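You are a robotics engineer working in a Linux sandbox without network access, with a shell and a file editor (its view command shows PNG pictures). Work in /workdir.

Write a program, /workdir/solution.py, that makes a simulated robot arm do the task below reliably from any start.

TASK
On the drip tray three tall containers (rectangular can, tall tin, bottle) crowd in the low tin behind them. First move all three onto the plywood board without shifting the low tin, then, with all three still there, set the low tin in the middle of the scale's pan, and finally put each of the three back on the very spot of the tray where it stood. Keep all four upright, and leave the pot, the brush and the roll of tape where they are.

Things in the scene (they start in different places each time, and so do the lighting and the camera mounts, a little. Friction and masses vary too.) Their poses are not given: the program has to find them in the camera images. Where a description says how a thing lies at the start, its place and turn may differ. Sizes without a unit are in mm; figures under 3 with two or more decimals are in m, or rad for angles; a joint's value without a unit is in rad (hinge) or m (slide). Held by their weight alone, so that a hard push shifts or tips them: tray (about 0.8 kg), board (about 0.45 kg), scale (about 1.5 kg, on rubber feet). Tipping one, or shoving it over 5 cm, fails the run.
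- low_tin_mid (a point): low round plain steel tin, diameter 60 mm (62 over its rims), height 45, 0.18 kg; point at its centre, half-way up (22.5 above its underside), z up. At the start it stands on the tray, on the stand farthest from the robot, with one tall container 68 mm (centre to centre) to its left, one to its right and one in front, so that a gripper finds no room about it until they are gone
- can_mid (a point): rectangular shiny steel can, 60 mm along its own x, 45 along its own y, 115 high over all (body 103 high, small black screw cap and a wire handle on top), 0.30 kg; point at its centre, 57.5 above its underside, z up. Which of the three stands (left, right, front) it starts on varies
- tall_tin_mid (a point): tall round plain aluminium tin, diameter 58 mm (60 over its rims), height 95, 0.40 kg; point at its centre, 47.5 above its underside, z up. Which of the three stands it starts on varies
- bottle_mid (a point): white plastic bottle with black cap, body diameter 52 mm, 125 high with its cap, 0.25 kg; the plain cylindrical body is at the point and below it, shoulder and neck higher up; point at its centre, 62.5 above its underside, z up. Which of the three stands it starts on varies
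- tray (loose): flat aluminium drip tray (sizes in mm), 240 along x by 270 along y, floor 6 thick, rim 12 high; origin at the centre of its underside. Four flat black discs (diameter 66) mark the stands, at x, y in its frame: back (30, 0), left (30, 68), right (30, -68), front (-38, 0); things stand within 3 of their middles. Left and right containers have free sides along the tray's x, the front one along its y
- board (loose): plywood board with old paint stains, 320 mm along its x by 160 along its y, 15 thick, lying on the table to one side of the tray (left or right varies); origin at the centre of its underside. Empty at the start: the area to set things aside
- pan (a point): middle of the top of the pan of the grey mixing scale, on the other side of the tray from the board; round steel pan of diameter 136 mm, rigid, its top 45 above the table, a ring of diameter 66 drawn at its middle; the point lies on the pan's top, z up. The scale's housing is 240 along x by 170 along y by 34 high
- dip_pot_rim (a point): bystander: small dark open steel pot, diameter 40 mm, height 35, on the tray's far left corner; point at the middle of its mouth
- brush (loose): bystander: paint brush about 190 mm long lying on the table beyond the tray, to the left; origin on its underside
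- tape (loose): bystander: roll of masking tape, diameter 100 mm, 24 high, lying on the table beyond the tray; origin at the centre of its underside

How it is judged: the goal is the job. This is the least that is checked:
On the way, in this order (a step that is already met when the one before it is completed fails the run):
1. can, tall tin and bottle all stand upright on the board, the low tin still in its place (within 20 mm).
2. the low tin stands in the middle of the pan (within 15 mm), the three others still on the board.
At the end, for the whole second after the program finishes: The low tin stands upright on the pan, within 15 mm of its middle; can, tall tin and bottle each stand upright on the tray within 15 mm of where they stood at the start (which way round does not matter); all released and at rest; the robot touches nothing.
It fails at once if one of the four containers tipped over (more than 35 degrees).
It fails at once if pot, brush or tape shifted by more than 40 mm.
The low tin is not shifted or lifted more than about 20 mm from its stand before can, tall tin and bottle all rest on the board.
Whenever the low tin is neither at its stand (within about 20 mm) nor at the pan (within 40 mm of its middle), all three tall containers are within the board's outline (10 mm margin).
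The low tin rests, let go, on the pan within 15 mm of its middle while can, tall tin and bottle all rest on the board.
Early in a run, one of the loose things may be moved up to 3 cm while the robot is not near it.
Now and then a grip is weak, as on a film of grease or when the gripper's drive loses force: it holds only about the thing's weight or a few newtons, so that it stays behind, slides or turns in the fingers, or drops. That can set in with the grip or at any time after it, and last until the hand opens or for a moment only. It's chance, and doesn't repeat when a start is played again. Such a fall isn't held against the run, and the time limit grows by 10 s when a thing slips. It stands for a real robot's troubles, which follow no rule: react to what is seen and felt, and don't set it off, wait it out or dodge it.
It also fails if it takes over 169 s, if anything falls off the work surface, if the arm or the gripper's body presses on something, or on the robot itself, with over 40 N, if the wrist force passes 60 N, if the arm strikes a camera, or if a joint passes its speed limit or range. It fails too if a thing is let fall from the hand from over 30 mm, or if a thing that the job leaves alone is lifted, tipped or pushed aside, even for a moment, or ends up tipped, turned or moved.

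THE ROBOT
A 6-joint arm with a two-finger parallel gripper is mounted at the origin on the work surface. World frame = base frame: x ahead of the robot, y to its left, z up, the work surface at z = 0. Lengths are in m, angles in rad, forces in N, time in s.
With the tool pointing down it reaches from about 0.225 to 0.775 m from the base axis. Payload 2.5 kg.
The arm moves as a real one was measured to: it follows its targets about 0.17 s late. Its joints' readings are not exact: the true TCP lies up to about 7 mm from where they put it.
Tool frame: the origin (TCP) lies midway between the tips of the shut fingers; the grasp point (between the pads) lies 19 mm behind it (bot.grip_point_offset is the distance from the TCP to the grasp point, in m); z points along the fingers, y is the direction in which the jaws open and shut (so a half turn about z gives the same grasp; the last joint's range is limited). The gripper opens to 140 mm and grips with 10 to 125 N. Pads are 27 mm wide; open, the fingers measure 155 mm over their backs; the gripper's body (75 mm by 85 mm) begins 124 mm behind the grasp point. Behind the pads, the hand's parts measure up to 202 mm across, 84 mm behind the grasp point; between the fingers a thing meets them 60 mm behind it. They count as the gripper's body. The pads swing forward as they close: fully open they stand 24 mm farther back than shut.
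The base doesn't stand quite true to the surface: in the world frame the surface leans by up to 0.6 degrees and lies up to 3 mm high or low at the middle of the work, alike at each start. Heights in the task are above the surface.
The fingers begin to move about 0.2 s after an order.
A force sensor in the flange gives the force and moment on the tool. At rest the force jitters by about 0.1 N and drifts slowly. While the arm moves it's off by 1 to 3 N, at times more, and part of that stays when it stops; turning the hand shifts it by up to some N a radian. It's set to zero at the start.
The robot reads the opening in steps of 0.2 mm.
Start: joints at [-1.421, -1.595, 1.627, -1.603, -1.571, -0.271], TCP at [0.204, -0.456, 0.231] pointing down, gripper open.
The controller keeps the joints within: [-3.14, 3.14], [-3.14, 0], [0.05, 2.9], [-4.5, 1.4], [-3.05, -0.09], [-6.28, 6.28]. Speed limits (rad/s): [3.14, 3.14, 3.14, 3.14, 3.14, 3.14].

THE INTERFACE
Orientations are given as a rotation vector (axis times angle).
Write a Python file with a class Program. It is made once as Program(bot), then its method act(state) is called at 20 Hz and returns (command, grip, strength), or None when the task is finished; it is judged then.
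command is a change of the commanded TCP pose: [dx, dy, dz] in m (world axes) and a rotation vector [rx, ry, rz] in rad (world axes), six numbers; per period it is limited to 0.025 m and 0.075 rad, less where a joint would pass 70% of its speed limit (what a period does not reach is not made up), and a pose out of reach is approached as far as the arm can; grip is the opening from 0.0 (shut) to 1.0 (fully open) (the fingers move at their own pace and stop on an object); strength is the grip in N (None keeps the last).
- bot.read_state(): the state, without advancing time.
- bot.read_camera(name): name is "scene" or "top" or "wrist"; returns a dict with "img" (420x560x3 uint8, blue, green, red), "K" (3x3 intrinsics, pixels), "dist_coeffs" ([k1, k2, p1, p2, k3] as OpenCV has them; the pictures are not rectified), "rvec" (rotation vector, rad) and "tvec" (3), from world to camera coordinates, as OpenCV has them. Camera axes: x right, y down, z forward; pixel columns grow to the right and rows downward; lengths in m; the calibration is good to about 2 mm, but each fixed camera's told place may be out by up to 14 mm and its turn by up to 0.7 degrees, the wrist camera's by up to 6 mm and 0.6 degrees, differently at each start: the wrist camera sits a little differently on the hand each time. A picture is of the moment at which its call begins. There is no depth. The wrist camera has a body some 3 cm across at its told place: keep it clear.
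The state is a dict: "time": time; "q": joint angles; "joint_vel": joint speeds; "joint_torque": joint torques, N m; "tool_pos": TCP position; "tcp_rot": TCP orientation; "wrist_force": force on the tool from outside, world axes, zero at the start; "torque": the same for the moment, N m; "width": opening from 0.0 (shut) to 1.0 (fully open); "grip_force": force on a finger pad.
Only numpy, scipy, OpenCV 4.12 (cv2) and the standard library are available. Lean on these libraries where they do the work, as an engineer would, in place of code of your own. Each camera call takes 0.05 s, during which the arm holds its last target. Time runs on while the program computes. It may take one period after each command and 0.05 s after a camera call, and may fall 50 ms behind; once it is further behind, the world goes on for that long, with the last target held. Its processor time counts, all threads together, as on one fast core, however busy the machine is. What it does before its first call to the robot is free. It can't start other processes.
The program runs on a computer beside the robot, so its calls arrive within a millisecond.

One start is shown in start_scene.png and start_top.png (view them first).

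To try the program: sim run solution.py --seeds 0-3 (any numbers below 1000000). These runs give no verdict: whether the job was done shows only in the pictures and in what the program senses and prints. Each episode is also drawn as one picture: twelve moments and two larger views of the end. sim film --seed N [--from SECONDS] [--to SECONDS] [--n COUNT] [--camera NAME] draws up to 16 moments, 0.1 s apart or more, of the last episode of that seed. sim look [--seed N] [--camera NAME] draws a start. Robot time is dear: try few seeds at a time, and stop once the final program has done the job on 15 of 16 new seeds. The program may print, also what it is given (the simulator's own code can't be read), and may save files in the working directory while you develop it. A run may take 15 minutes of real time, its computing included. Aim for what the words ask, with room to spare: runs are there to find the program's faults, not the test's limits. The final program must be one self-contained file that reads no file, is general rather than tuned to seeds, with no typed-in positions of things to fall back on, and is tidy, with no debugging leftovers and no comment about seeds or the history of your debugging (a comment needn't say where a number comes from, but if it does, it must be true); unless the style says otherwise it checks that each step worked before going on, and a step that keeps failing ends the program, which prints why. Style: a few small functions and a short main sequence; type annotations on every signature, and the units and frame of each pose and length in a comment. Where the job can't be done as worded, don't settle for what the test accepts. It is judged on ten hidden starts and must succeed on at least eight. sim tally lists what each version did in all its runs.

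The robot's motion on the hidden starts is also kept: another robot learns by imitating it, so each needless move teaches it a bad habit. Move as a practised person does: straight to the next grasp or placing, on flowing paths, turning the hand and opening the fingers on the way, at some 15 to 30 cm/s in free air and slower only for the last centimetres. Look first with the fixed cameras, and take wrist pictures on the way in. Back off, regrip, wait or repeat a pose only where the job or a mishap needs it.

```bash
cd /workdir; ls -la; sim --help; nproc; python3 -V
```

View /workdir/start_scene.png

View /workdir/start_top.png

```text
total 636
drwxr-xr-x  3 agent agent   4096 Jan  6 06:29 .
drwxr-xr-x 23 root  root    4096 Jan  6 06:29 ..
drwxr-xr-x  2 agent agent   4096 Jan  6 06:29 pics
-rw-r--r--  1 agent agent 344765 Jan  1  1970 start_scene.png
-rw-r--r--  1 agent agent 288172 Jan  1  1970 start_top.png
usage: sim [-h] {run,look,film,tally} ...

positional arguments:
  {run,look,film,tally}

options:
  -h, --help            show this help message and exit
4
Python 3.13.15
```

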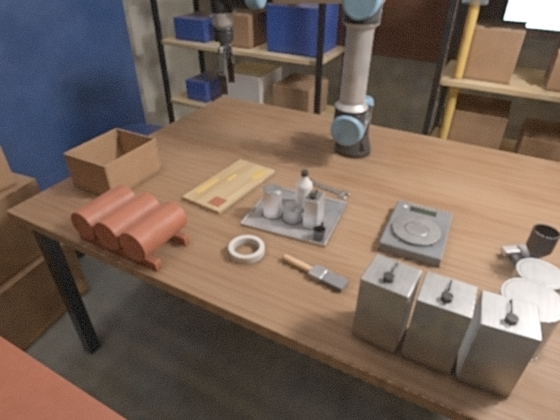

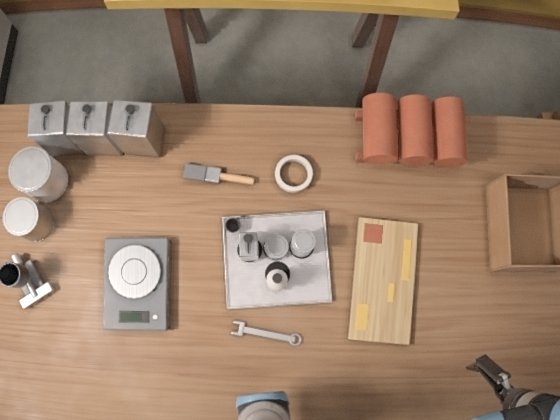

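```bash
cd /workdir; for c in run look film tally; do sim $c --help; done; for s in 1 2 3 4 5 6; do sim look --seed $s --camera top; done; ls pics; python3 -c "import cv2,scipy,numpy;print(cv2.__version__,scipy.__version__,numpy.__version__)"; pip list 2>/dev/null
```

```text
usage: sim run [-h] [--seeds SEEDS] [--film] program

positional arguments:
  program

options:
  -h, --help     show this help message and exit
  --seeds SEEDS
  --film
usage: sim look [-h] [--seed SEED] [--camera CAMERA]

options:
  -h, --help       show this help message and exit
  --seed SEED
  --camera CAMERA
usage: sim film [-h] [--seed SEED] [--from START] [--to STOP] [--n N]
                [--camera CAMERA]

options:
  -h, --help       show this help message and exit
  --seed SEED
  --from START
  --to STOP
  --n N
  --camera CAMERA
usage: sim tally [-h] [program]

positional arguments:
  program

options:
  -h, --help  show this help message and exit
picture: /workdir/pics/look_1.png
picture: /workdir/pics/look_2.png
picture: /workdir/pics/look_3.png
picture: /workdir/pics/look_4.png
picture: /workdir/pics/look_5.png
picture: /workdir/pics/look_6.png
look_1.png
look_2.png
look_3.png
look_4.png
look_5.png
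look_6.png
4.12.0 1.16.1 2.3.5
```

```bash
cd /workdir; cat > grab.py <<'E'
import pickle, numpy as np, os, time
class Program:
    def __init__(s, bot):
        s.bot=bot
    def act(s, st):
        d={n:s.bot.read_camera(n) for n in ("top","scene","wrist")}
        d['state']=st
        os.makedirs('data',exist_ok=True)
        k=len([f for f in os.listdir('data') if f.startswith('start')])
        pickle.dump(d,open('data/start_%d_%d.pkl'%(k,os.getpid()),'wb'))
        print(k,os.getpid(),st, s.bot.grip_point_offset, [a for a in dir(s.bot) if a[0]!='_'])
        for n in ("top","scene","wrist"):
            print(n,{k:v for k,v in d[n].items() if k!='img'})
        return None
E
sim run grab.py --seeds 0; python3 -c "
import cv2,numpy as np
I=[cv2.imread(f'pics/look_{i}.png') for i in range(1,7)]
print(I[0].shape)
cv2.imwrite('m.png',np.vstack([np.hstack(I[:3]),np.hstack(I[3:])]))"; ls -R pics data
```

View /workdir/m.png

```text
seed 0: ran (1.45 s)
  peaks (forces smoothed over 0.04 s; joint_speed as a share of its limit): {'wrist_N': 0.02, 'joint_speed': 0.0}
  printed:
    0 1174 {'time': 0.0, 'q': array([-1.421304, -1.5945  ,  1.627212, -1.6035  , -1.5708  , -0.27132 ]), 'joint_vel': array([ 7.03541312e-04, -5.97278059e-04, -2.17506313e-03, -9.25018473e-05,
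           -2.23099559e-03, -7.94059663e-05]), 'joint_torque': array([-3.52789687e-02, -2.27880771e+01, -2.36747126e+01, -2.63722058e+00,
           -5.56801273e-03,  8.69407689e-03]), 'tool_pos': array([ 0.20424889, -0.4563844 ,  0.23119296]), 'tcp_rot': array([-2.63641085e+00,  1.70848422e+00,  1.29892537e-05]), 'wrist_force': array([0., 0., 0.]), 'torque': array([-5.09248747e-05, -7.16529256e-04,  4.33435999e-04]), 'grip_force': 0.0, 'width': 1.0003499999999999} 0.0188 ['MotionError', 'grip_point_offset', 'read_camera', 'read_state']
    top {'K': array([[534.57048234,   0.        , 274.43774827],
           [  0.        , 534.57048234, 211.62903005],
           [  0.        ,   0.        ,   1.        ]]), 'dist_coeffs': array([-0.20640287,  0.        ,  0.        ,  0.        ,  0.        ]), 'rvec': array([ 2.08424341, -2.14665386,  0.21441397]), 'tvec': array([0.01516887, 0.65795023, 1.27615524])}
    scene {'K': array([[406.72815927,   0.        , 276.22971416],
           [  0.        , 406.72815927, 211.06063165],
           [  0.        ,   0.        ,   1.        ]]), 'dist_coeffs': array([-0.0206406,  0.       ,  0.       ,  0.       ,  0.       ]), 'rvec': array([ 1.25471231,  2.14187521, -1.0263871 ]), 'tvec': array([ 0.2942003 , -0.29335117,  1.6613399 ])}
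    wrist {'K': array([[391.56787289,   0.        , 277.02539247],
           [  0.        , 391.56787289, 213.86994497],
           [  0.        ,   0.        ,   1.        ]]), 'dist_coeffs': array([-0.04528415,  0.        ,  0.        ,  0.        ,  0.        ]), 'rvec': array([-0.6442841 ,  3.01253021,  0.32240116]), 'tvec': array([0.00847665, 0.46037549, 0.56569088])}
1 run
(420, 560, 3)
data:
start_0_1174.pkl

pics:
look_1.png
look_2.png
look_3.png
look_4.png
look_5.png
look_6.png
```

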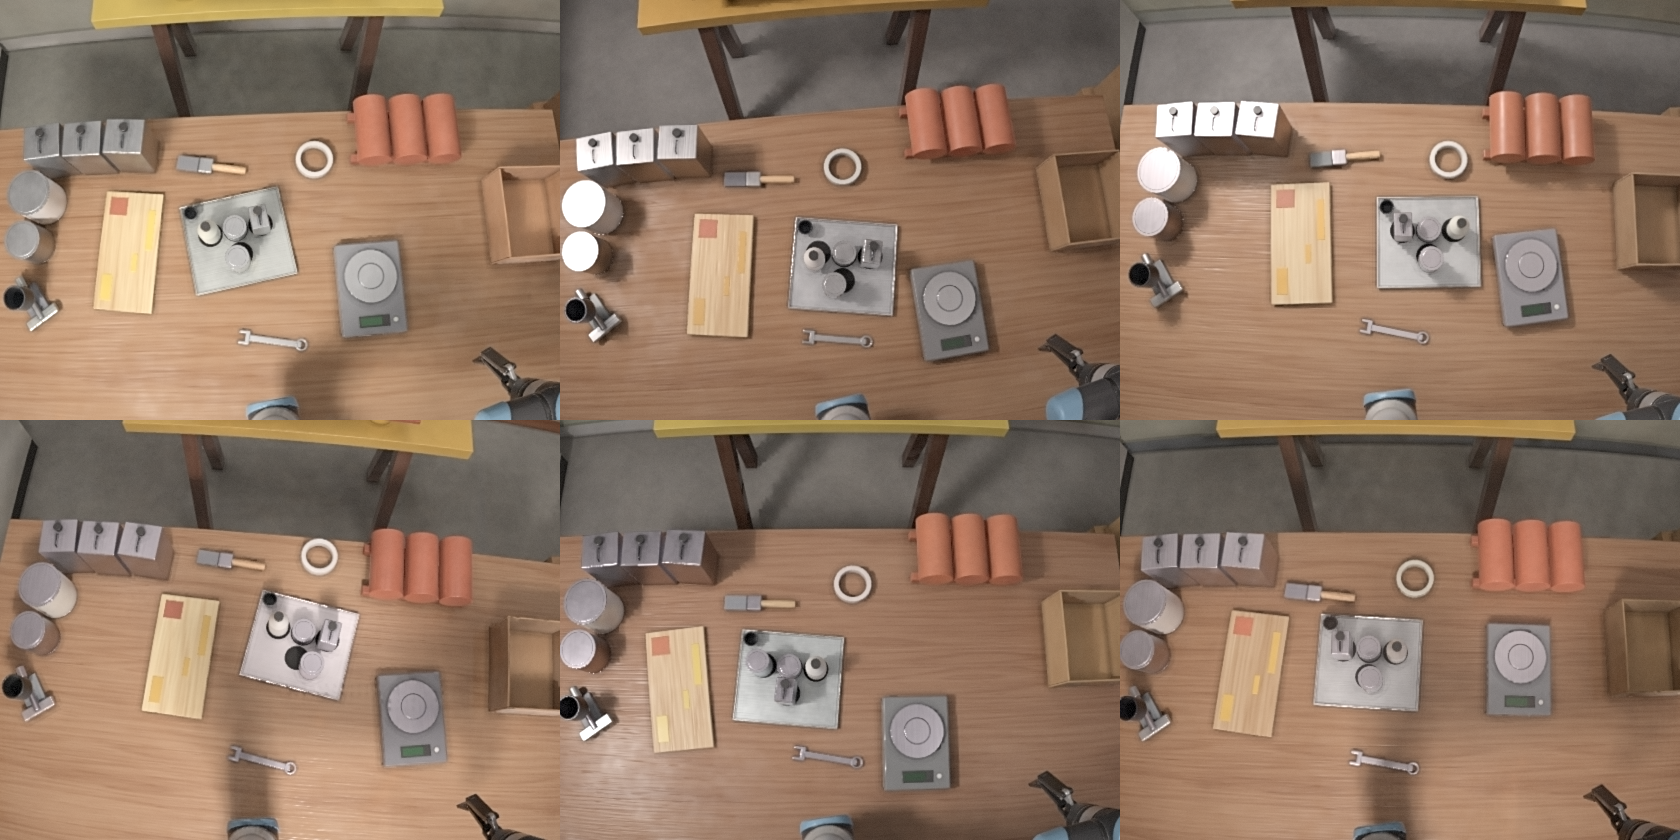

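```bash
cd /workdir; sim look --seed 4 --camera scene;  python3 -c "
import cv2,numpy as np,pickle
m=cv2.imread('m.png')
c=[(240,240),(845,265),(1428,243),(300,643),(790,678),(1368,662)]
I=[cv2.resize(m[y-70:y+70,x-70:x+70],None,fx=4,fy=4,interpolation=cv2.INTER_CUBIC) for x,y in c]
cv2.imwrite('m2.png',np.vstack([np.hstack(I[:3]),np.hstack(I[3:])]))
import glob
d=pickle.load(open(glob.glob('data/*')[0],'rb'))
s=cv2.imread('pics/look_4.png')
cv2.imwrite('m3.png',np.vstack([np.hstack([d[n]['img'] for n in ('top','scene')]),np.hstack([d['wrist']['img'],cv2.resize(s[140:280,200:387],(560,420),interpolation=cv2.INTER_CUBIC)])]))
from scipy.spatial.transform import Rotation as R
for n in ('top','scene','wrist'):
  r=R.from_rotvec(d[n]['rvec']).as_matrix(); print(n,-r.T@d[n]['tvec'],r)
T=R.from_rotvec(d['state']['tcp_rot']).as_matrix()
print(T); print(T.T@(-r.T@d[n]['tvec']-d['state']['tool_pos']), T.T@r.T)
"
```

View /workdir/m2.png

View /workdir/m3.png

```text
picture: /workdir/pics/look_7.png
top [3.89532126e-01 4.90438403e-04 1.38201493e+00] [[-0.02925582 -0.99956913 -0.0023752 ]
 [-0.97935177  0.02913946 -0.2000525 ]
 [ 0.20003552 -0.00352654 -0.9797823 ]]
scene [1.44595668 0.45255855 0.79815976] [[-0.48393415  0.87502264  0.01196319]
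 [ 0.53887886  0.30874424 -0.78376436]
 [-0.68950512 -0.37284363 -0.62094309]]
wrist [ 0.24054202 -0.51640704  0.45550733] [[-9.12539070e-01 -4.08989356e-01 -3.89985076e-04]
 [-3.99809419e-01  8.91855044e-01  2.11534890e-01]
 [-8.61677082e-02  1.93189771e-01 -9.77370369e-01]]
[[ 4.08502045e-01 -9.12757404e-01 -4.87239787e-06]
 [-9.12757404e-01 -4.08502045e-01  7.68685163e-06]
 [-9.00661524e-06  1.30722262e-06 -1.00000000e+00]]
[ 0.0696099  -0.00860715 -0.22431501] [[ 5.33989990e-04 -9.77372165e-01 -2.11526277e-01]
 [ 9.99999781e-01  6.04674597e-04 -2.69480687e-04]
 [ 3.91287489e-04 -2.11526086e-01  9.77372274e-01]]
```

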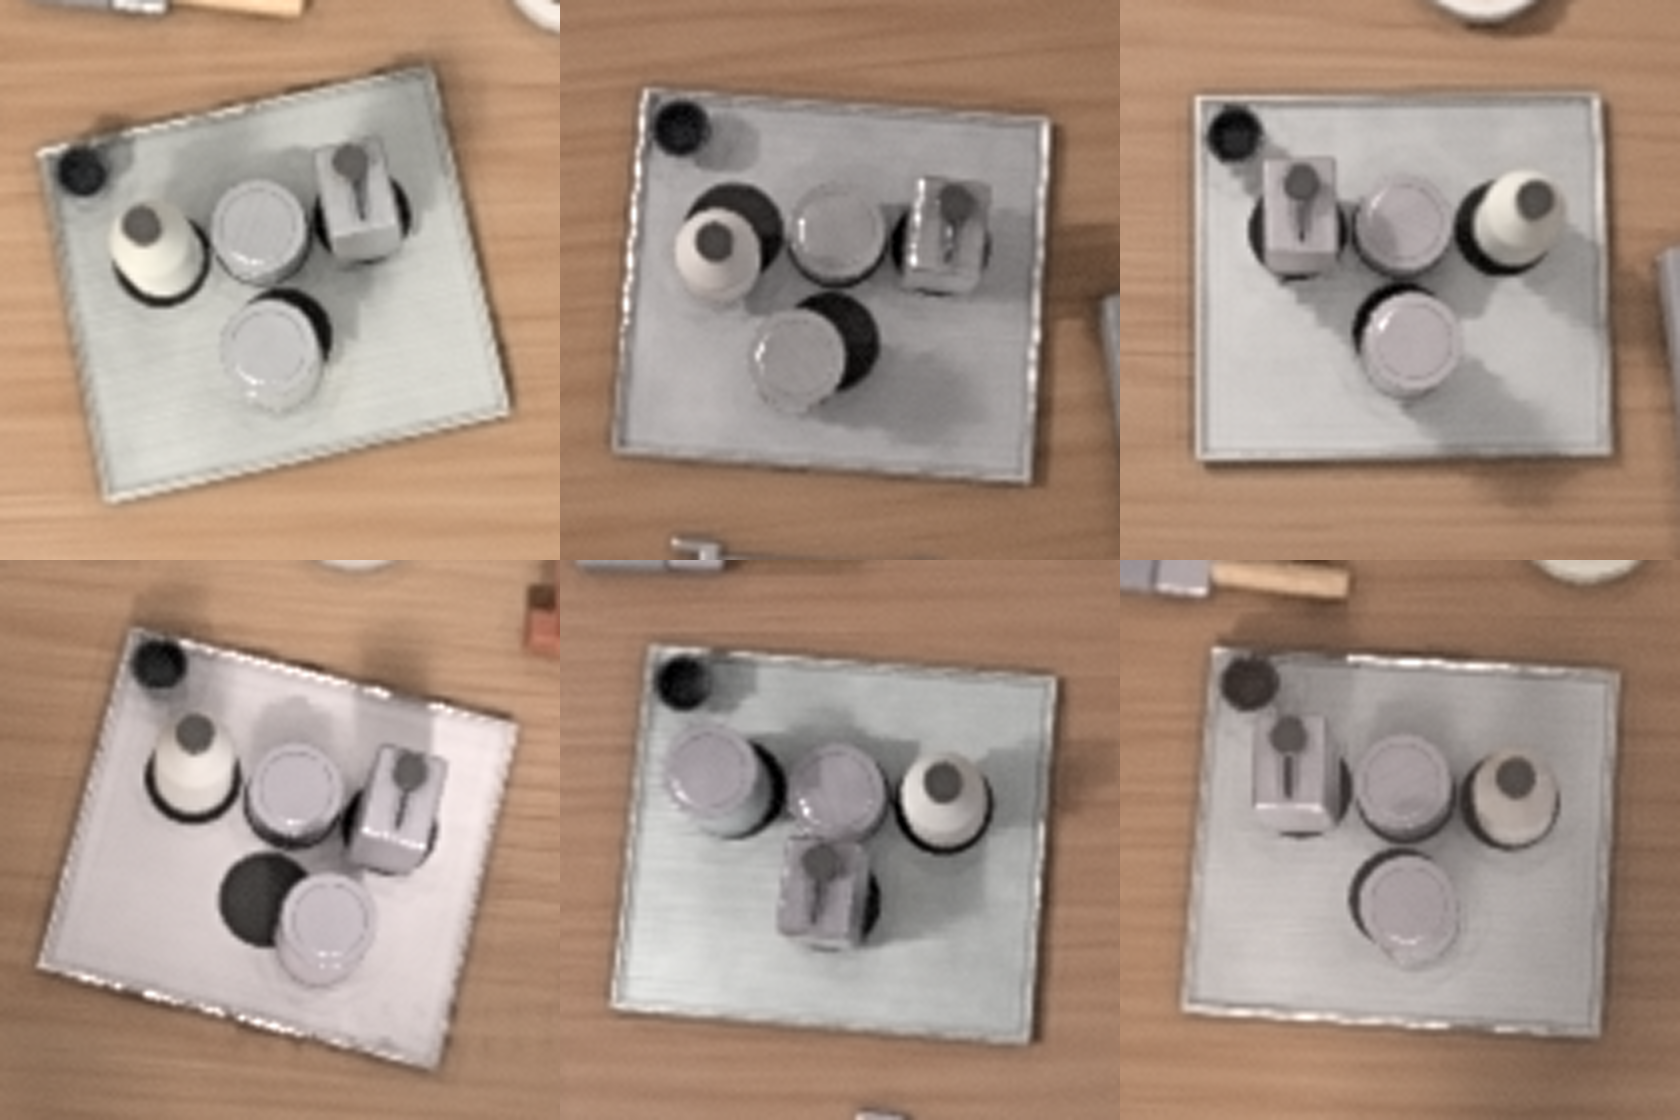

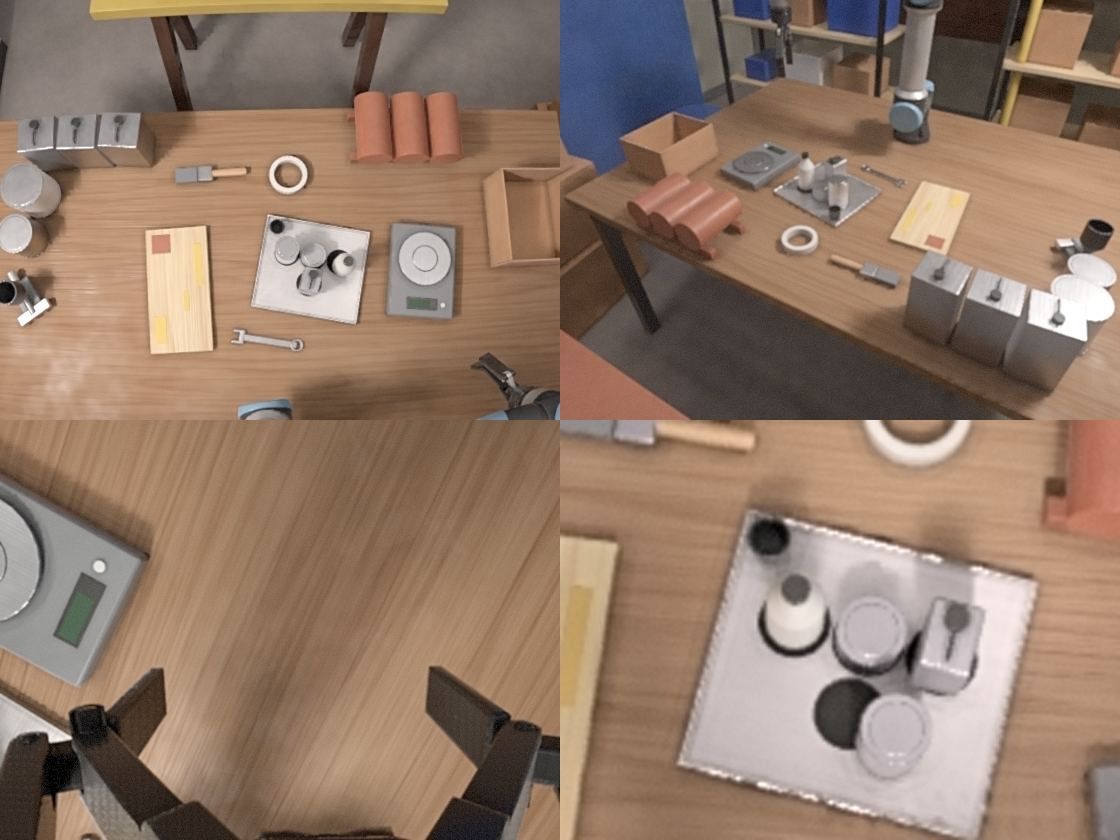

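```bash
cd /workdir; rm -rf data; cat > scout.py <<'E'
import pickle, numpy as np, os, time
from scipy.spatial.transform import Rotation as R
class Program:
    def __init__(s, bot):
        s.bot=bot; s.g=s.run(); s.log=[]; s.pics=[]
    def act(s, st):
        s.st=st; s.log.append(st)
        return next(s.g,None)
    def snap(s,*names):
        for n in names:
            st=s.bot.read_state()
            s.pics.append((n,st,s.bot.read_camera(n)))
    def move(s,d,yaw,T,grip,snaps=()):
        n=int(T*20); u=np.linspace(0,1,n+1); f=np.diff(3*u**2-2*u**3)
        for i,k in enumerate(f):
            if i in snaps: s.snap('wrist')
            yield np.r_[np.array(d)*k,0,0,yaw*k],grip,40
    def run(s):
        s.snap('top','scene','wrist')
        p=s.st['tool_pos']
        yield from s.move(np.array([.53,0,.23])-p,-.42,2.5,.65,(20,30,40))
        yield from s.move([0,0,0],0,.4,.65)
        s.snap('wrist','scene')
        yield from s.move([0,0,-.05],1.57,1.7,.65,(17,))
        yield from s.move([0,0,0],0,.4,.65)
        s.snap('wrist')
        yield from s.move([-.08,-.3,0.02],-.6,1.7,1,(25,))
        yield from s.move([0,0,0],0,.4,1)
        s.snap('wrist','top','scene')
        os.makedirs('data',exist_ok=True)
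        f='data/s_%d.pkl'%(time.time_ns()//1000%10**9)
        pickle.dump((s.pics,s.log),open(f,'wb')); print(f)
E
cat > runit.sh <<'E'
#!/bin/bash
# usage: runit.sh prog seeds tag
sim run $1 --seeds $2 | tee last.txt
python3 - $3 <<'P'
import re,os,sys
for l in open('last.txt'):
    m=re.match(r'seed (\d+)',l)
    if m: s=m.group(1)
    m=re.search(r'data/s_\d+.pkl',l)
    if m and os.path.exists(m.group(0)): os.rename(m.group(0),f'data/{sys.argv[1]}_{s}.pkl')
P
E
chmod +x runit.sh; time ./runit.sh scout.py 0-7 sc; ls data pics
```

```text
seed 0: ran (9.1 s)
  peaks (forces smoothed over 0.04 s; joint_speed as a share of its limit): {'wrist_N': 1.72, 'joint_speed': 0.42}
  printed:
    data/s_171244181.pkl
seed 1: ran (9.1 s)
  peaks (forces smoothed over 0.04 s; joint_speed as a share of its limit): {'wrist_N': 1.72, 'joint_speed': 0.42}
  printed:
    data/s_171848092.pkl
seed 2: ran (9.1 s)
  peaks (forces smoothed over 0.04 s; joint_speed as a share of its limit): {'wrist_N': 1.72, 'joint_speed': 0.42}
  printed:
    data/s_174834316.pkl
seed 3: ran (9.1 s)
  peaks (forces smoothed over 0.04 s; joint_speed as a share of its limit): {'wrist_N': 1.72, 'joint_speed': 0.42}
  printed:
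    data/s_171816971.pkl
seed 4: ran (9.1 s)
  peaks (forces smoothed over 0.04 s; joint_speed as a share of its limit): {'wrist_N': 1.72, 'joint_speed': 0.42}
  printed:
    data/s_183569392.pkl
seed 5: ran (9.1 s)
  peaks (forces smoothed over 0.04 s; joint_speed as a share of its limit): {'wrist_N': 1.72, 'joint_speed': 0.42}
  printed:
    data/s_182681526.pkl
seed 6: ran (9.1 s)
  peaks (forces smoothed over 0.04 s; joint_speed as a share of its limit): {'wrist_N': 1.72, 'joint_speed': 0.42}
  printed:
    data/s_183386068.pkl
seed 7: ran (9.1 s)
  peaks (forces smoothed over 0.04 s; joint_speed as a share of its limit): {'wrist_N': 1.72, 'joint_speed': 0.42}
  printed:
    data/s_186878021.pkl
seed 0 drawn, picture: /workdir/pics/film_9_0.png
seed 1 drawn, picture: /workdir/pics/film_9_1.png
seed 2 drawn, picture: /workdir/pics/film_9_2.png
seed 3 drawn, picture: /workdir/pics/film_9_3.png
seed 4 drawn, picture: /workdir/pics/film_9_4.png
seed 5 drawn, picture: /workdir/pics/film_9_5.png
seed 6 drawn, picture: /workdir/pics/film_9_6.png
seed 7 drawn, picture: /workdir/pics/film_9_7.png
8 run
data:
sc_0.pkl
sc_1.pkl
sc_2.pkl
sc_3.pkl
sc_4.pkl
sc_5.pkl
sc_6.pkl
sc_7.pkl

pics:
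film_9_0.png
film_9_1.png
film_9_2.png
film_9_3.png
film_9_4.png
film_9_5.png
film_9_6.png
film_9_7.png
look_1.png
look_2.png
look_3.png
look_4.png
look_5.png
look_6.png
look_7.png

real	0m31.935s
user	0m0.062s
sys	0m0.012s
```

```bash
cd /workdir; cat > ut.py <<'E'
import cv2,numpy as np,pickle
from scipy.spatial.transform import Rotation as R
np.set_printoptions(precision=4,suppress=True,linewidth=150)
def load(n): return pickle.load(open(f'data/{n}.pkl','rb'))
def tile(I,c,f='m.png'):
    I=list(I)
    while len(I)%c: I.append(I[0]*0)
    cv2.imwrite(f,np.vstack([np.hstack(I[i:i+c]) for i in range(0,len(I),c)]))
E
python3 -c "
from ut import *
P,L=load('sc_2')
tile([p[2]['img'] for p in P][:12],3)
tile([load(f'sc_{i}')[0][6][2]['img'] for i in range(8)],3,'m2.png')
I=[]
for i in range(8):
  P,L=load(f'sc_{i}')
  I.append(cv2.absdiff(P[0][2]['img'],P[-2][2]['img'])//1*2)
  for n,st,c in (P[0],P[2],P[4]):
    r=R.from_rotvec(c['rvec']).as_matrix();T=R.from_rotvec(st['tcp_rot']).as_matrix()
    if n=='wrist':print(i,T.T@(-r.T@c['tvec']-st['tool_pos']), R.from_matrix(T.T@r.T).as_rotvec(),c['K'][[0,0,1],[0,2,2]],c['dist_coeffs'][0],st['time'])
    else: print(-r.T@c['tvec'],c['K'][[0,0,1],[0,2,2]],c['dist_coeffs'][0])
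tile(I,3,'m3.png')
for s in L[:70:3]: print(s['time'],s['tool_pos'],s['width'],s['wrist_force'])
"
```

View /workdir/m.png

View /workdir/m2.png

View /workdir/m3.png

```text
[0.3895 0.0005 1.382 ] [534.5705 274.4377 211.629 ] -0.2064028706599704
0 [ 0.0696 -0.0086 -0.2243] [-0.1671 -0.1676  1.5637] [391.5679 277.0254 213.8699] -0.045284145542194766 0.1
0 [ 0.0696 -0.0086 -0.2243] [-0.1671 -0.1676  1.5637] [391.5679 277.0254 213.8699] -0.045284145542194766 1.7
[0.3621 0.0141 1.3966] [534.5705 274.4377 211.629 ] -0.2064028706599704
1 [ 0.0696 -0.0086 -0.2243] [-0.1671 -0.1676  1.5637] [391.5679 277.0254 213.8699] -0.045284145542194766 0.1
1 [ 0.0696 -0.0086 -0.2243] [-0.1671 -0.1676  1.5637] [391.5679 277.0254 213.8699] -0.045284145542194766 1.7
[0.3805 0.0272 1.4109] [534.5705 274.4377 211.629 ] -0.2064028706599704
2 [ 0.0696 -0.0086 -0.2243] [-0.1671 -0.1676  1.5637] [391.5679 277.0254 213.8699] -0.045284145542194766 0.1
2 [ 0.0696 -0.0086 -0.2243] [-0.1671 -0.1676  1.5637] [391.5679 277.0254 213.8699] -0.045284145542194766 1.7
[0.3926 0.0109 1.4102] [534.5705 274.4377 211.629 ] -0.2064028706599704
3 [ 0.0696 -0.0086 -0.2243] [-0.1671 -0.1676  1.5637] [391.5679 277.0254 213.8699] -0.045284145542194766 0.1
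3 [ 0.0696 -0.0086 -0.2243] [-0.1671 -0.1676  1.5637] [391.5679 277.0254 213.8699] -0.045284145542194766 1.7
[ 0.3648 -0.0002  1.3965] [534.5705 274.4377 211.629 ] -0.2064028706599704
4 [ 0.0696 -0.0086 -0.2243] [-0.1671 -0.1676  1.5637] [391.5679 277.0254 213.8699] -0.045284145542194766 0.1
4 [ 0.0696 -0.0086 -0.2243] [-0.1671 -0.1676  1.5637] [391.5679 277.0254 213.8699] -0.045284145542194766 1.7
[0.3762 0.0233 1.3866] [534.5705 274.4377 211.629 ] -0.2064028706599704
5 [ 0.0696 -0.0086 -0.2243] [-0.1671 -0.1676  1.5637] [391.5679 277.0254 213.8699] -0.045284145542194766 0.1
5 [ 0.0696 -0.0086 -0.2243] [-0.1671 -0.1676  1.5637] [391.5679 277.0254 213.8699] -0.045284145542194766 1.7
[ 0.3998 -0.0007  1.3948] [534.5705 274.4377 211.629 ] -0.2064028706599704
6 [ 0.0696 -0.0086 -0.2243] [-0.1671 -0.1676  1.5637] [391.5679 277.0254 213.8699] -0.045284145542194766 0.1
6 [ 0.0696 -0.0086 -0.2243] [-0.1671 -0.1676  1.5637] [391.5679 277.0254 213.8699] -0.045284145542194766 1.7
[0.3569 0.0004 1.3827] [534.5705 274.4377 211.629 ] -0.2064028706599704
7 [ 0.0696 -0.0086 -0.2243] [-0.1671 -0.1676  1.5637] [391.5679 277.0254 213.8699] -0.045284145542194766 0.1
7 [ 0.0696 -0.0086 -0.2243] [-0.1671 -0.1676  1.5637] [391.5679 277.0254 213.8699] -0.045284145542194766 1.7
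0.0 [ 0.2043 -0.4564  0.2312] 1.0003499999999999 [0. 0. 0.]
0.3 [ 0.2046 -0.4559  0.2312] 1.0003499999999999 [-0.2912 -0.7533  0.2488]
0.45 [ 0.2084 -0.4505  0.2311] 0.8403428571428571 [-0.2894 -0.8709 -0.4151]
0.6 [ 0.2179 -0.4375  0.2311] 0.6510214285714285 [-1.0439 -0.7633 -0.5718]
0.75 [ 0.2326 -0.4171  0.2311] 0.6498 [-0.6519 -1.2264  0.2527]
0.9 [ 0.2519 -0.3905  0.2311] 0.6498 [-0.5425 -0.5693 -0.2133]
1.05 [ 0.2749 -0.3586  0.231 ] 0.6498 [ 0.1077 -1.1089 -0.1169]
1.25 [ 0.3081 -0.3123  0.2309] 0.6498 [ 0.4905  0.4386 -0.3894]
1.4 [ 0.3298 -0.2818  0.2308] 0.6498 [-0.3068 -1.2552 -0.6424]
1.55 [ 0.3574 -0.2436  0.2307] 0.6498 [ 0.058  -1.5698  0.7942]
1.7 [ 0.3863 -0.2033  0.2306] 0.6498 [ 0.6835 -1.1126  0.0021]
1.9 [ 0.4176 -0.1587  0.2305] 0.6498 [ 0.2811 -0.9513 -0.5562]
2.05 [ 0.4423 -0.1244  0.2305] 0.6498 [ 1.0463 -0.8005  0.0686]
2.2 [ 0.4667 -0.09    0.2304] 0.6498 [-0.1083 -0.9907 -0.6593]
2.4 [ 0.4922 -0.0536  0.2302] 0.6498 [-0.0591 -0.5603  0.1024]
2.55 [ 0.507  -0.0327  0.2302] 0.6498 [-0.0535 -0.6744  0.3137]
2.7 [ 0.5196 -0.0149  0.2301] 0.6498 [ 0.9379 -0.3922  0.804 ]
2.85 [ 0.5271 -0.0041  0.23  ] 0.6498 [ 0.8736 -0.3024  0.0595]
3.0 [ 0.5295 -0.0007  0.23  ] 0.6498 [ 0.4491 -1.3022 -0.0039]
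3.15 [ 0.5299 -0.0001  0.23  ] 0.6498 [ 0.344  -1.0949 -0.5012]
3.4 [0.53 0.   0.23] 0.6498 [ 0.1658 -1.1816  0.1501]
3.55 [0.53   0.     0.2293] 0.6498 [-0.1316 -0.8326  0.1725]
3.7 [ 0.53   -0.      0.2269] 0.6498 [ 0.1492 -1.1367 -0.1947]
3.85 [0.53   0.     0.2229] 0.6498 [-0.1021 -0.6347  0.78  ]
```

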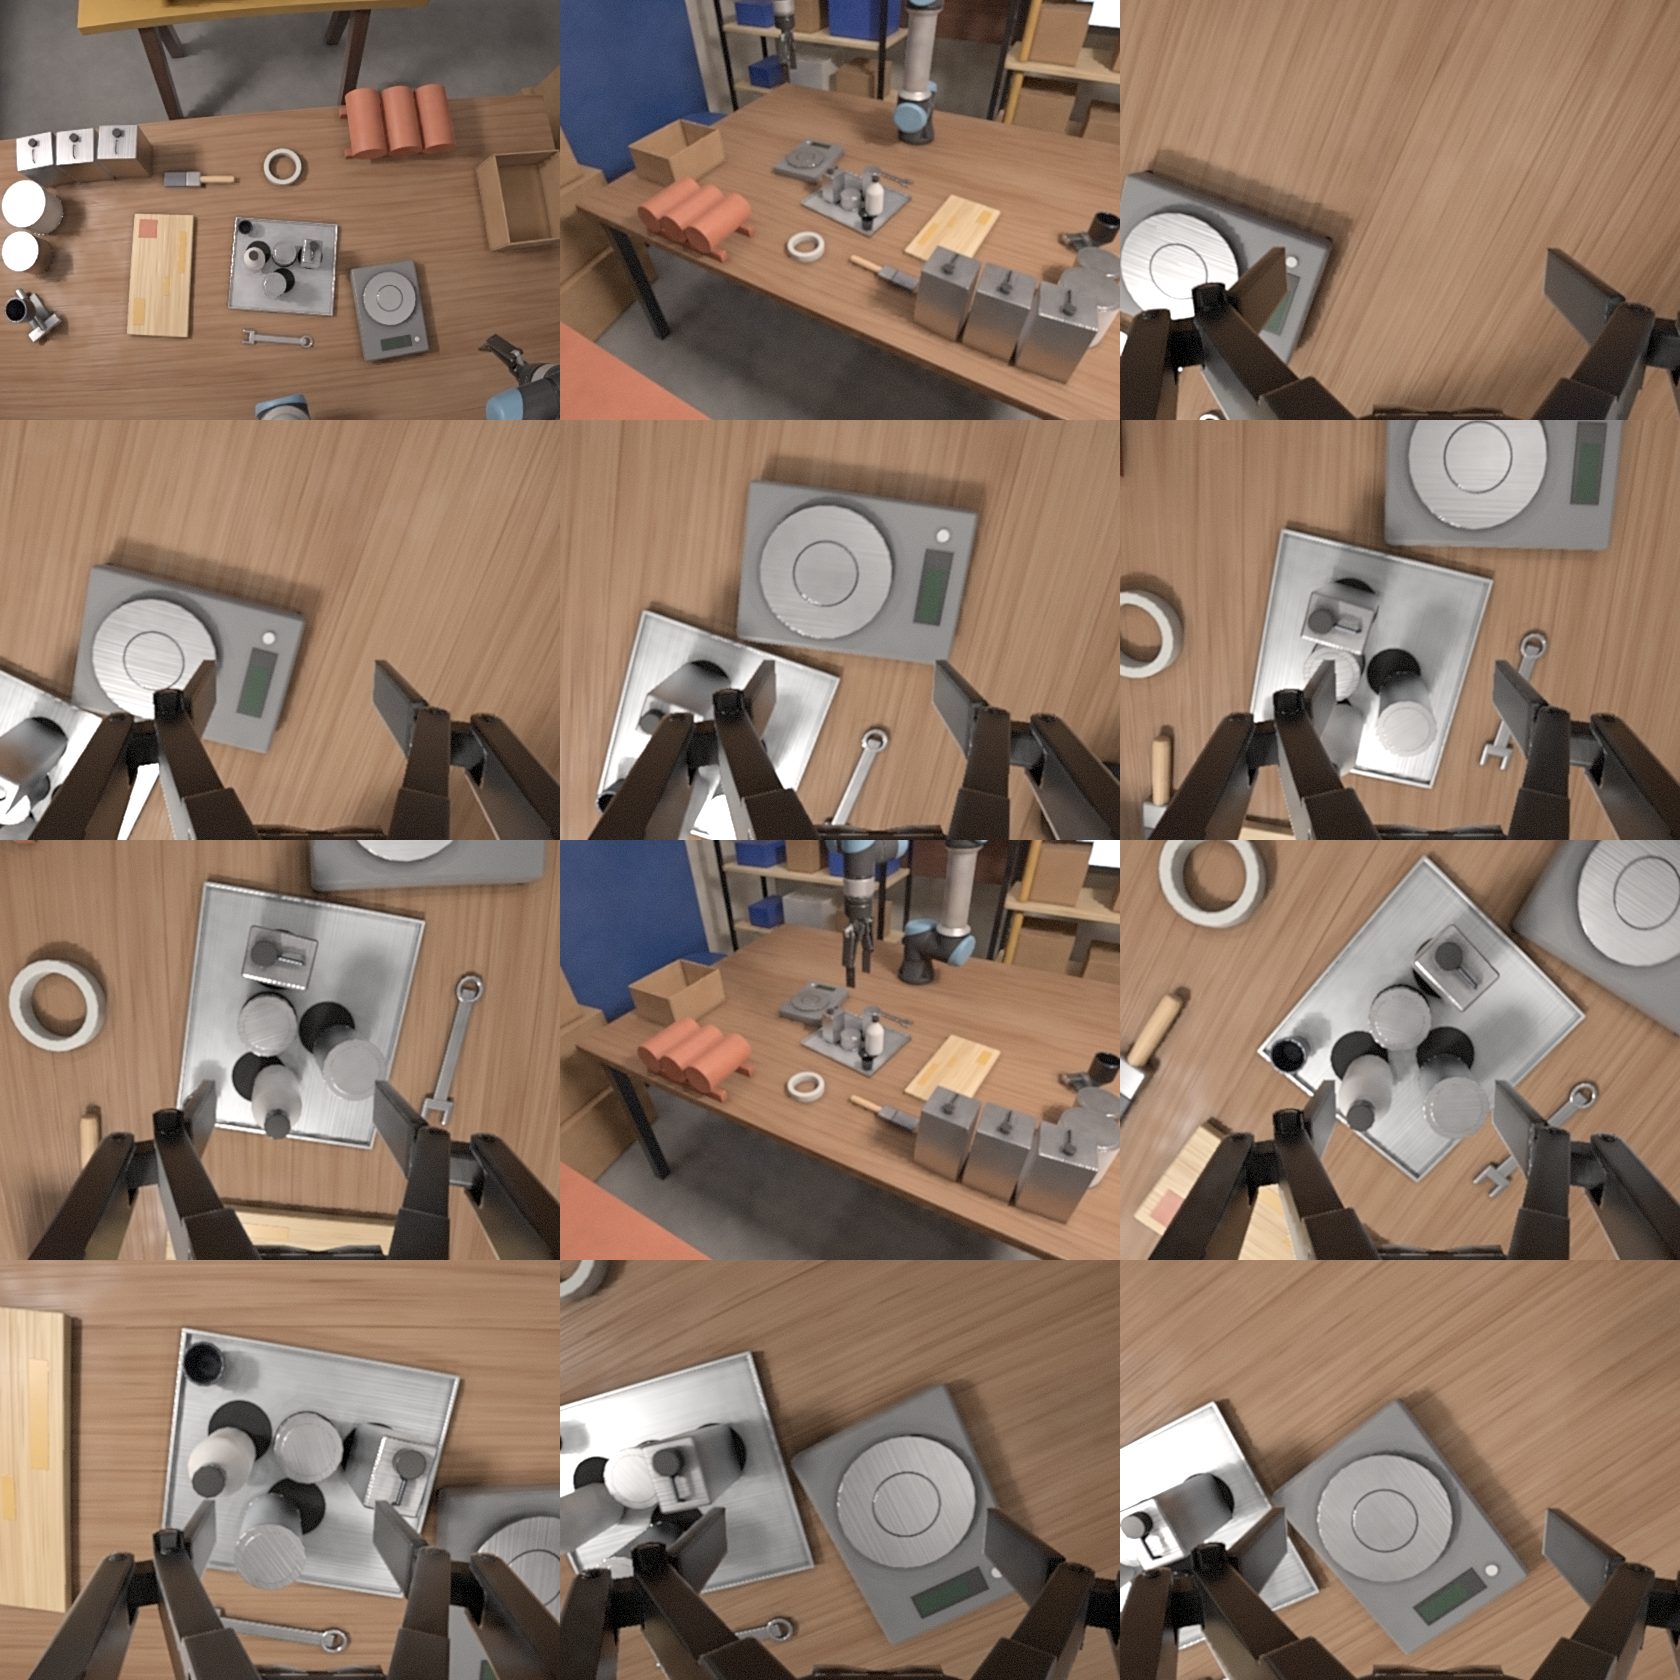

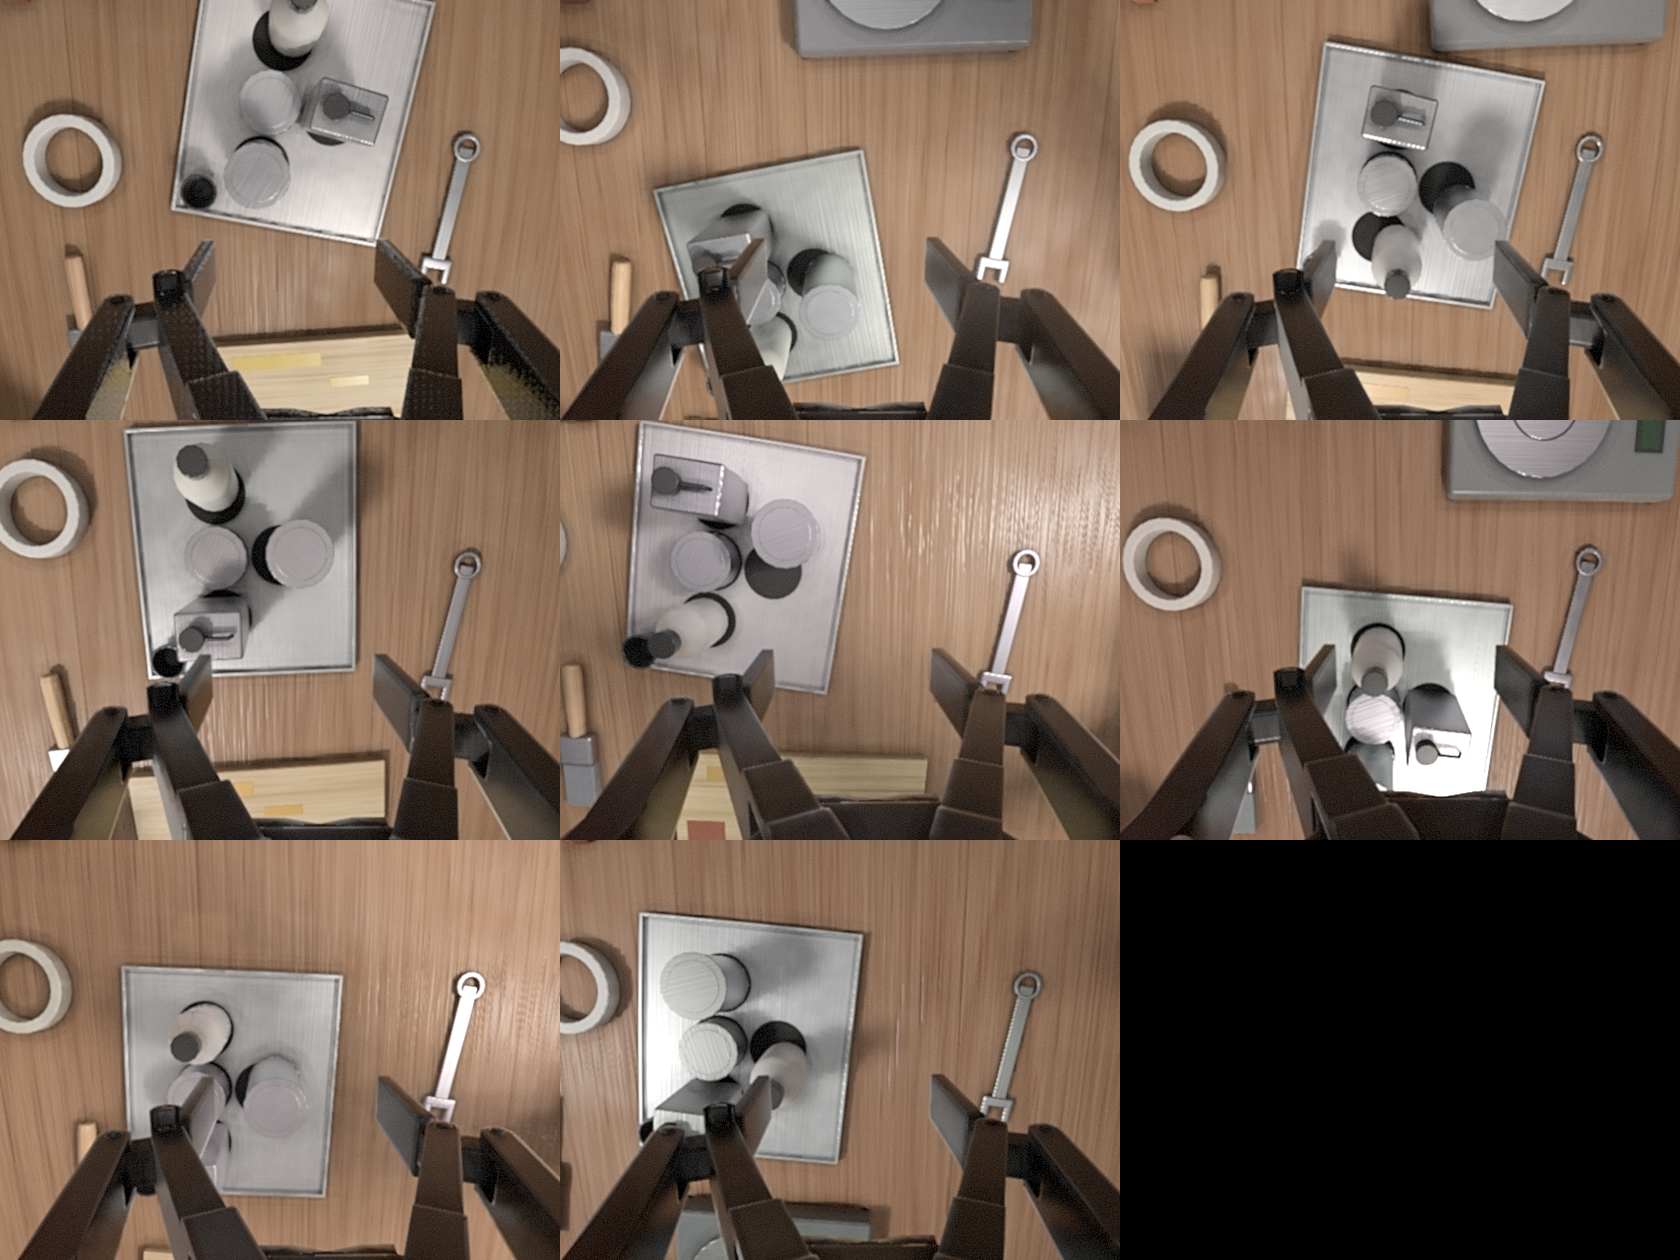

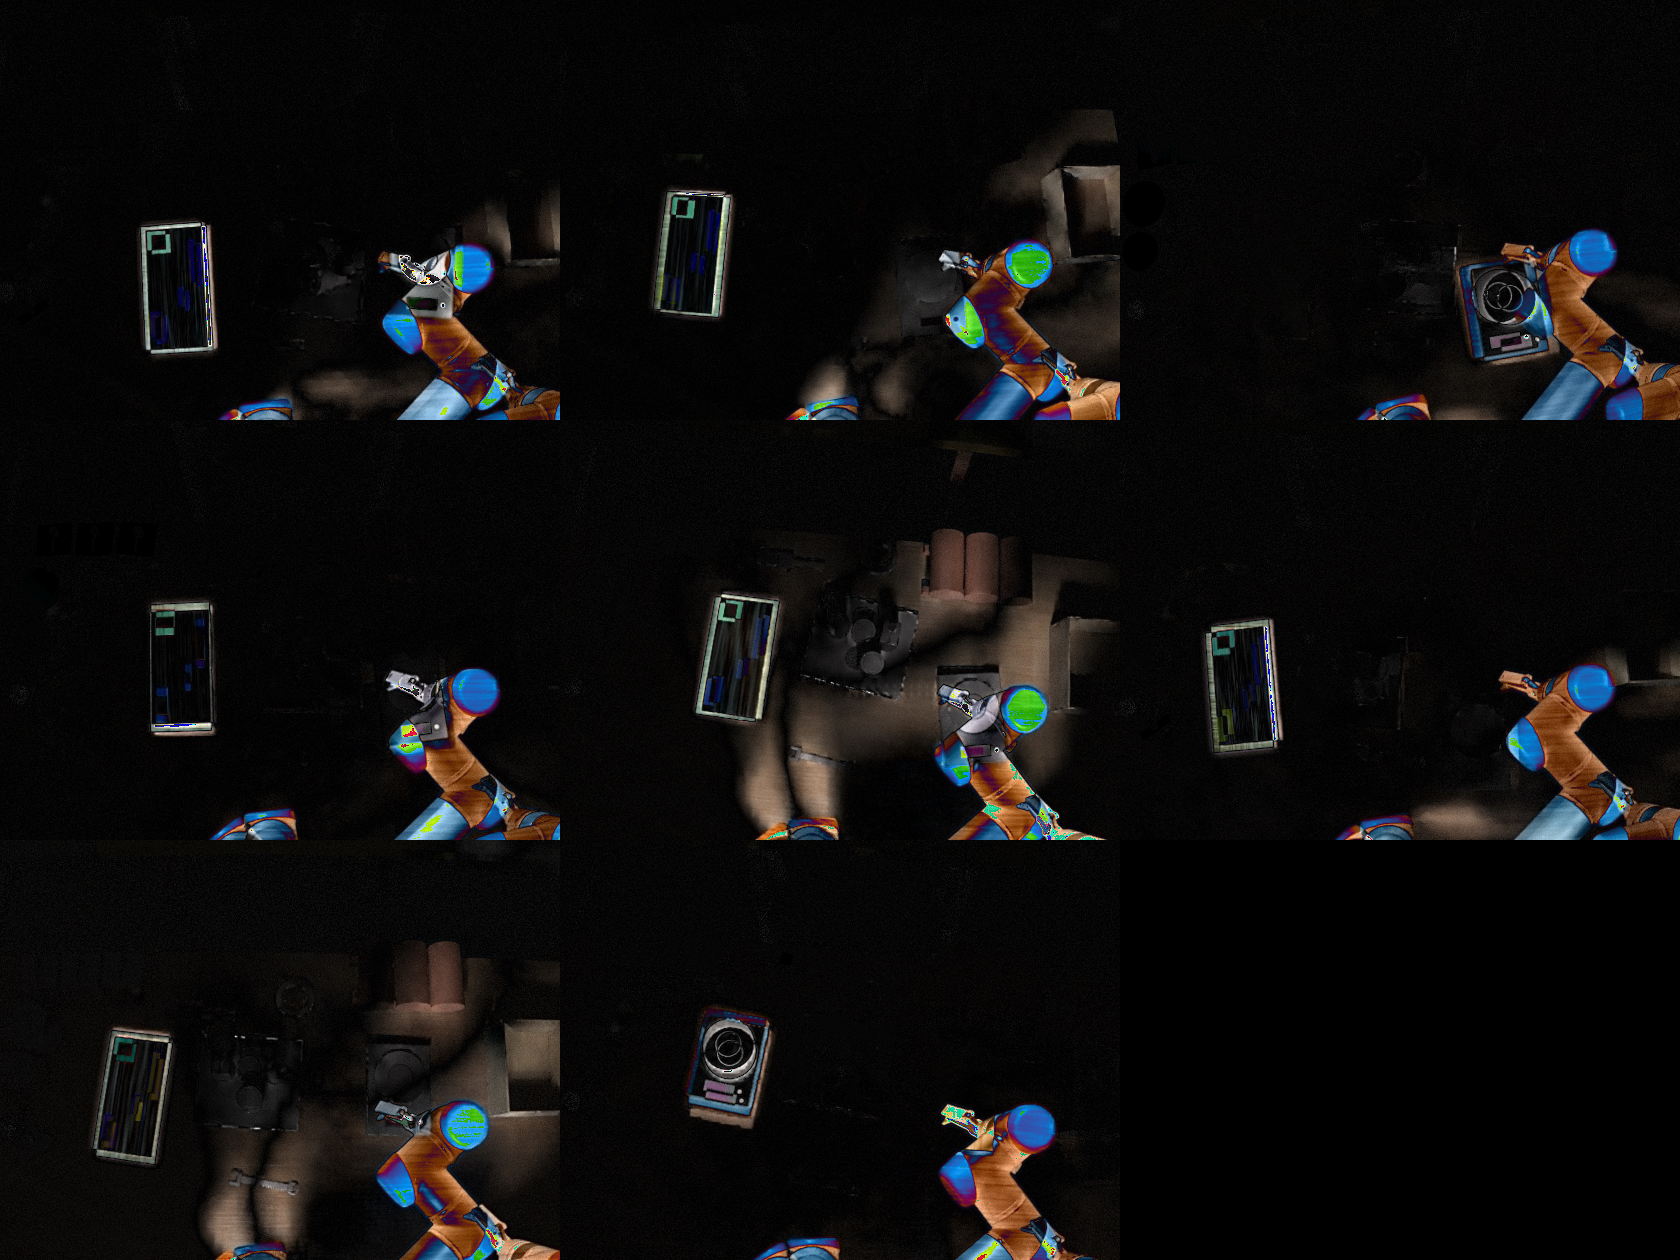

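```bash
cd /workdir; python3 -c "
from ut import *
def cr(s,i,x,y,h=70): 
  im=load(f'sc_{s}')[0][i][2]['img']; im=cv2.copyMakeBorder(im,100,100,100,100,0); x+=100;y+=100
  return cv2.resize(im[y-h:y+h,x-h:x+h],(560,560),interpolation=cv2.INTER_CUBIC)
tile([cr(2,6,290,140),cr(2,9,240,240),cr(4,6,120,200),cr(2,1,295,190,40),cr(2,2,140,280),cr(2,2,450,280)],3)
P,L=load('sc_2')
for a,b in zip(L[14:40],L[15:41]): print(b['time'],np.linalg.norm(b['tool_pos']-a['tool_pos'])/(b['time']-a['time']),b['joint_vel'][0])
"
```

View /workdir/m.png

```text
0.9 0.23505250554665857 0.42809242274487225
0.95 0.2491049340249337 0.46449636944866124
1.0 0.2619372506968557 0.5012406465189525
1.05 0.27417626406766654 0.5375372678795249
1.1 0.2847684680210531 0.5737017788393746
1.15 0.2947867413299118 0.6053759930923261
1.25 0.28011907533742286 0.473065710936739
1.3 0.22350671047388052 0.49958572180012745
1.35 0.247788713623149 0.5810249547223946
1.4 0.27880075975168633 0.6511270952861721
1.45 0.301509484243302 0.7030472432917105
1.5 0.3158783455024022 0.7392199975391801
1.55 0.3246068374974894 0.7623133111868272
1.6 0.3291353793238009 0.7773649900312485
1.65 0.33133555553029087 0.7843899840679808
1.7 0.3310500877417384 0.7854928054248175
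1.8 0.30288267522366213 0.5671891894265277
1.85 0.2344314676958181 0.5635388337461635
1.9 0.2497447478804345 0.6115154709030266
1.95 0.27124461118076904 0.6495541427567332
2.0 0.28432880344022254 0.66192836771887
2.05 0.2890590375343981 0.6584808548439121
2.1 0.2877798892287979 0.6402184015556289
2.15 0.28229300887644426 0.6132536986480781
2.2 0.2739688786847878 0.5853817568573757
2.25 0.2635852838832523 0.5515020845012387
```

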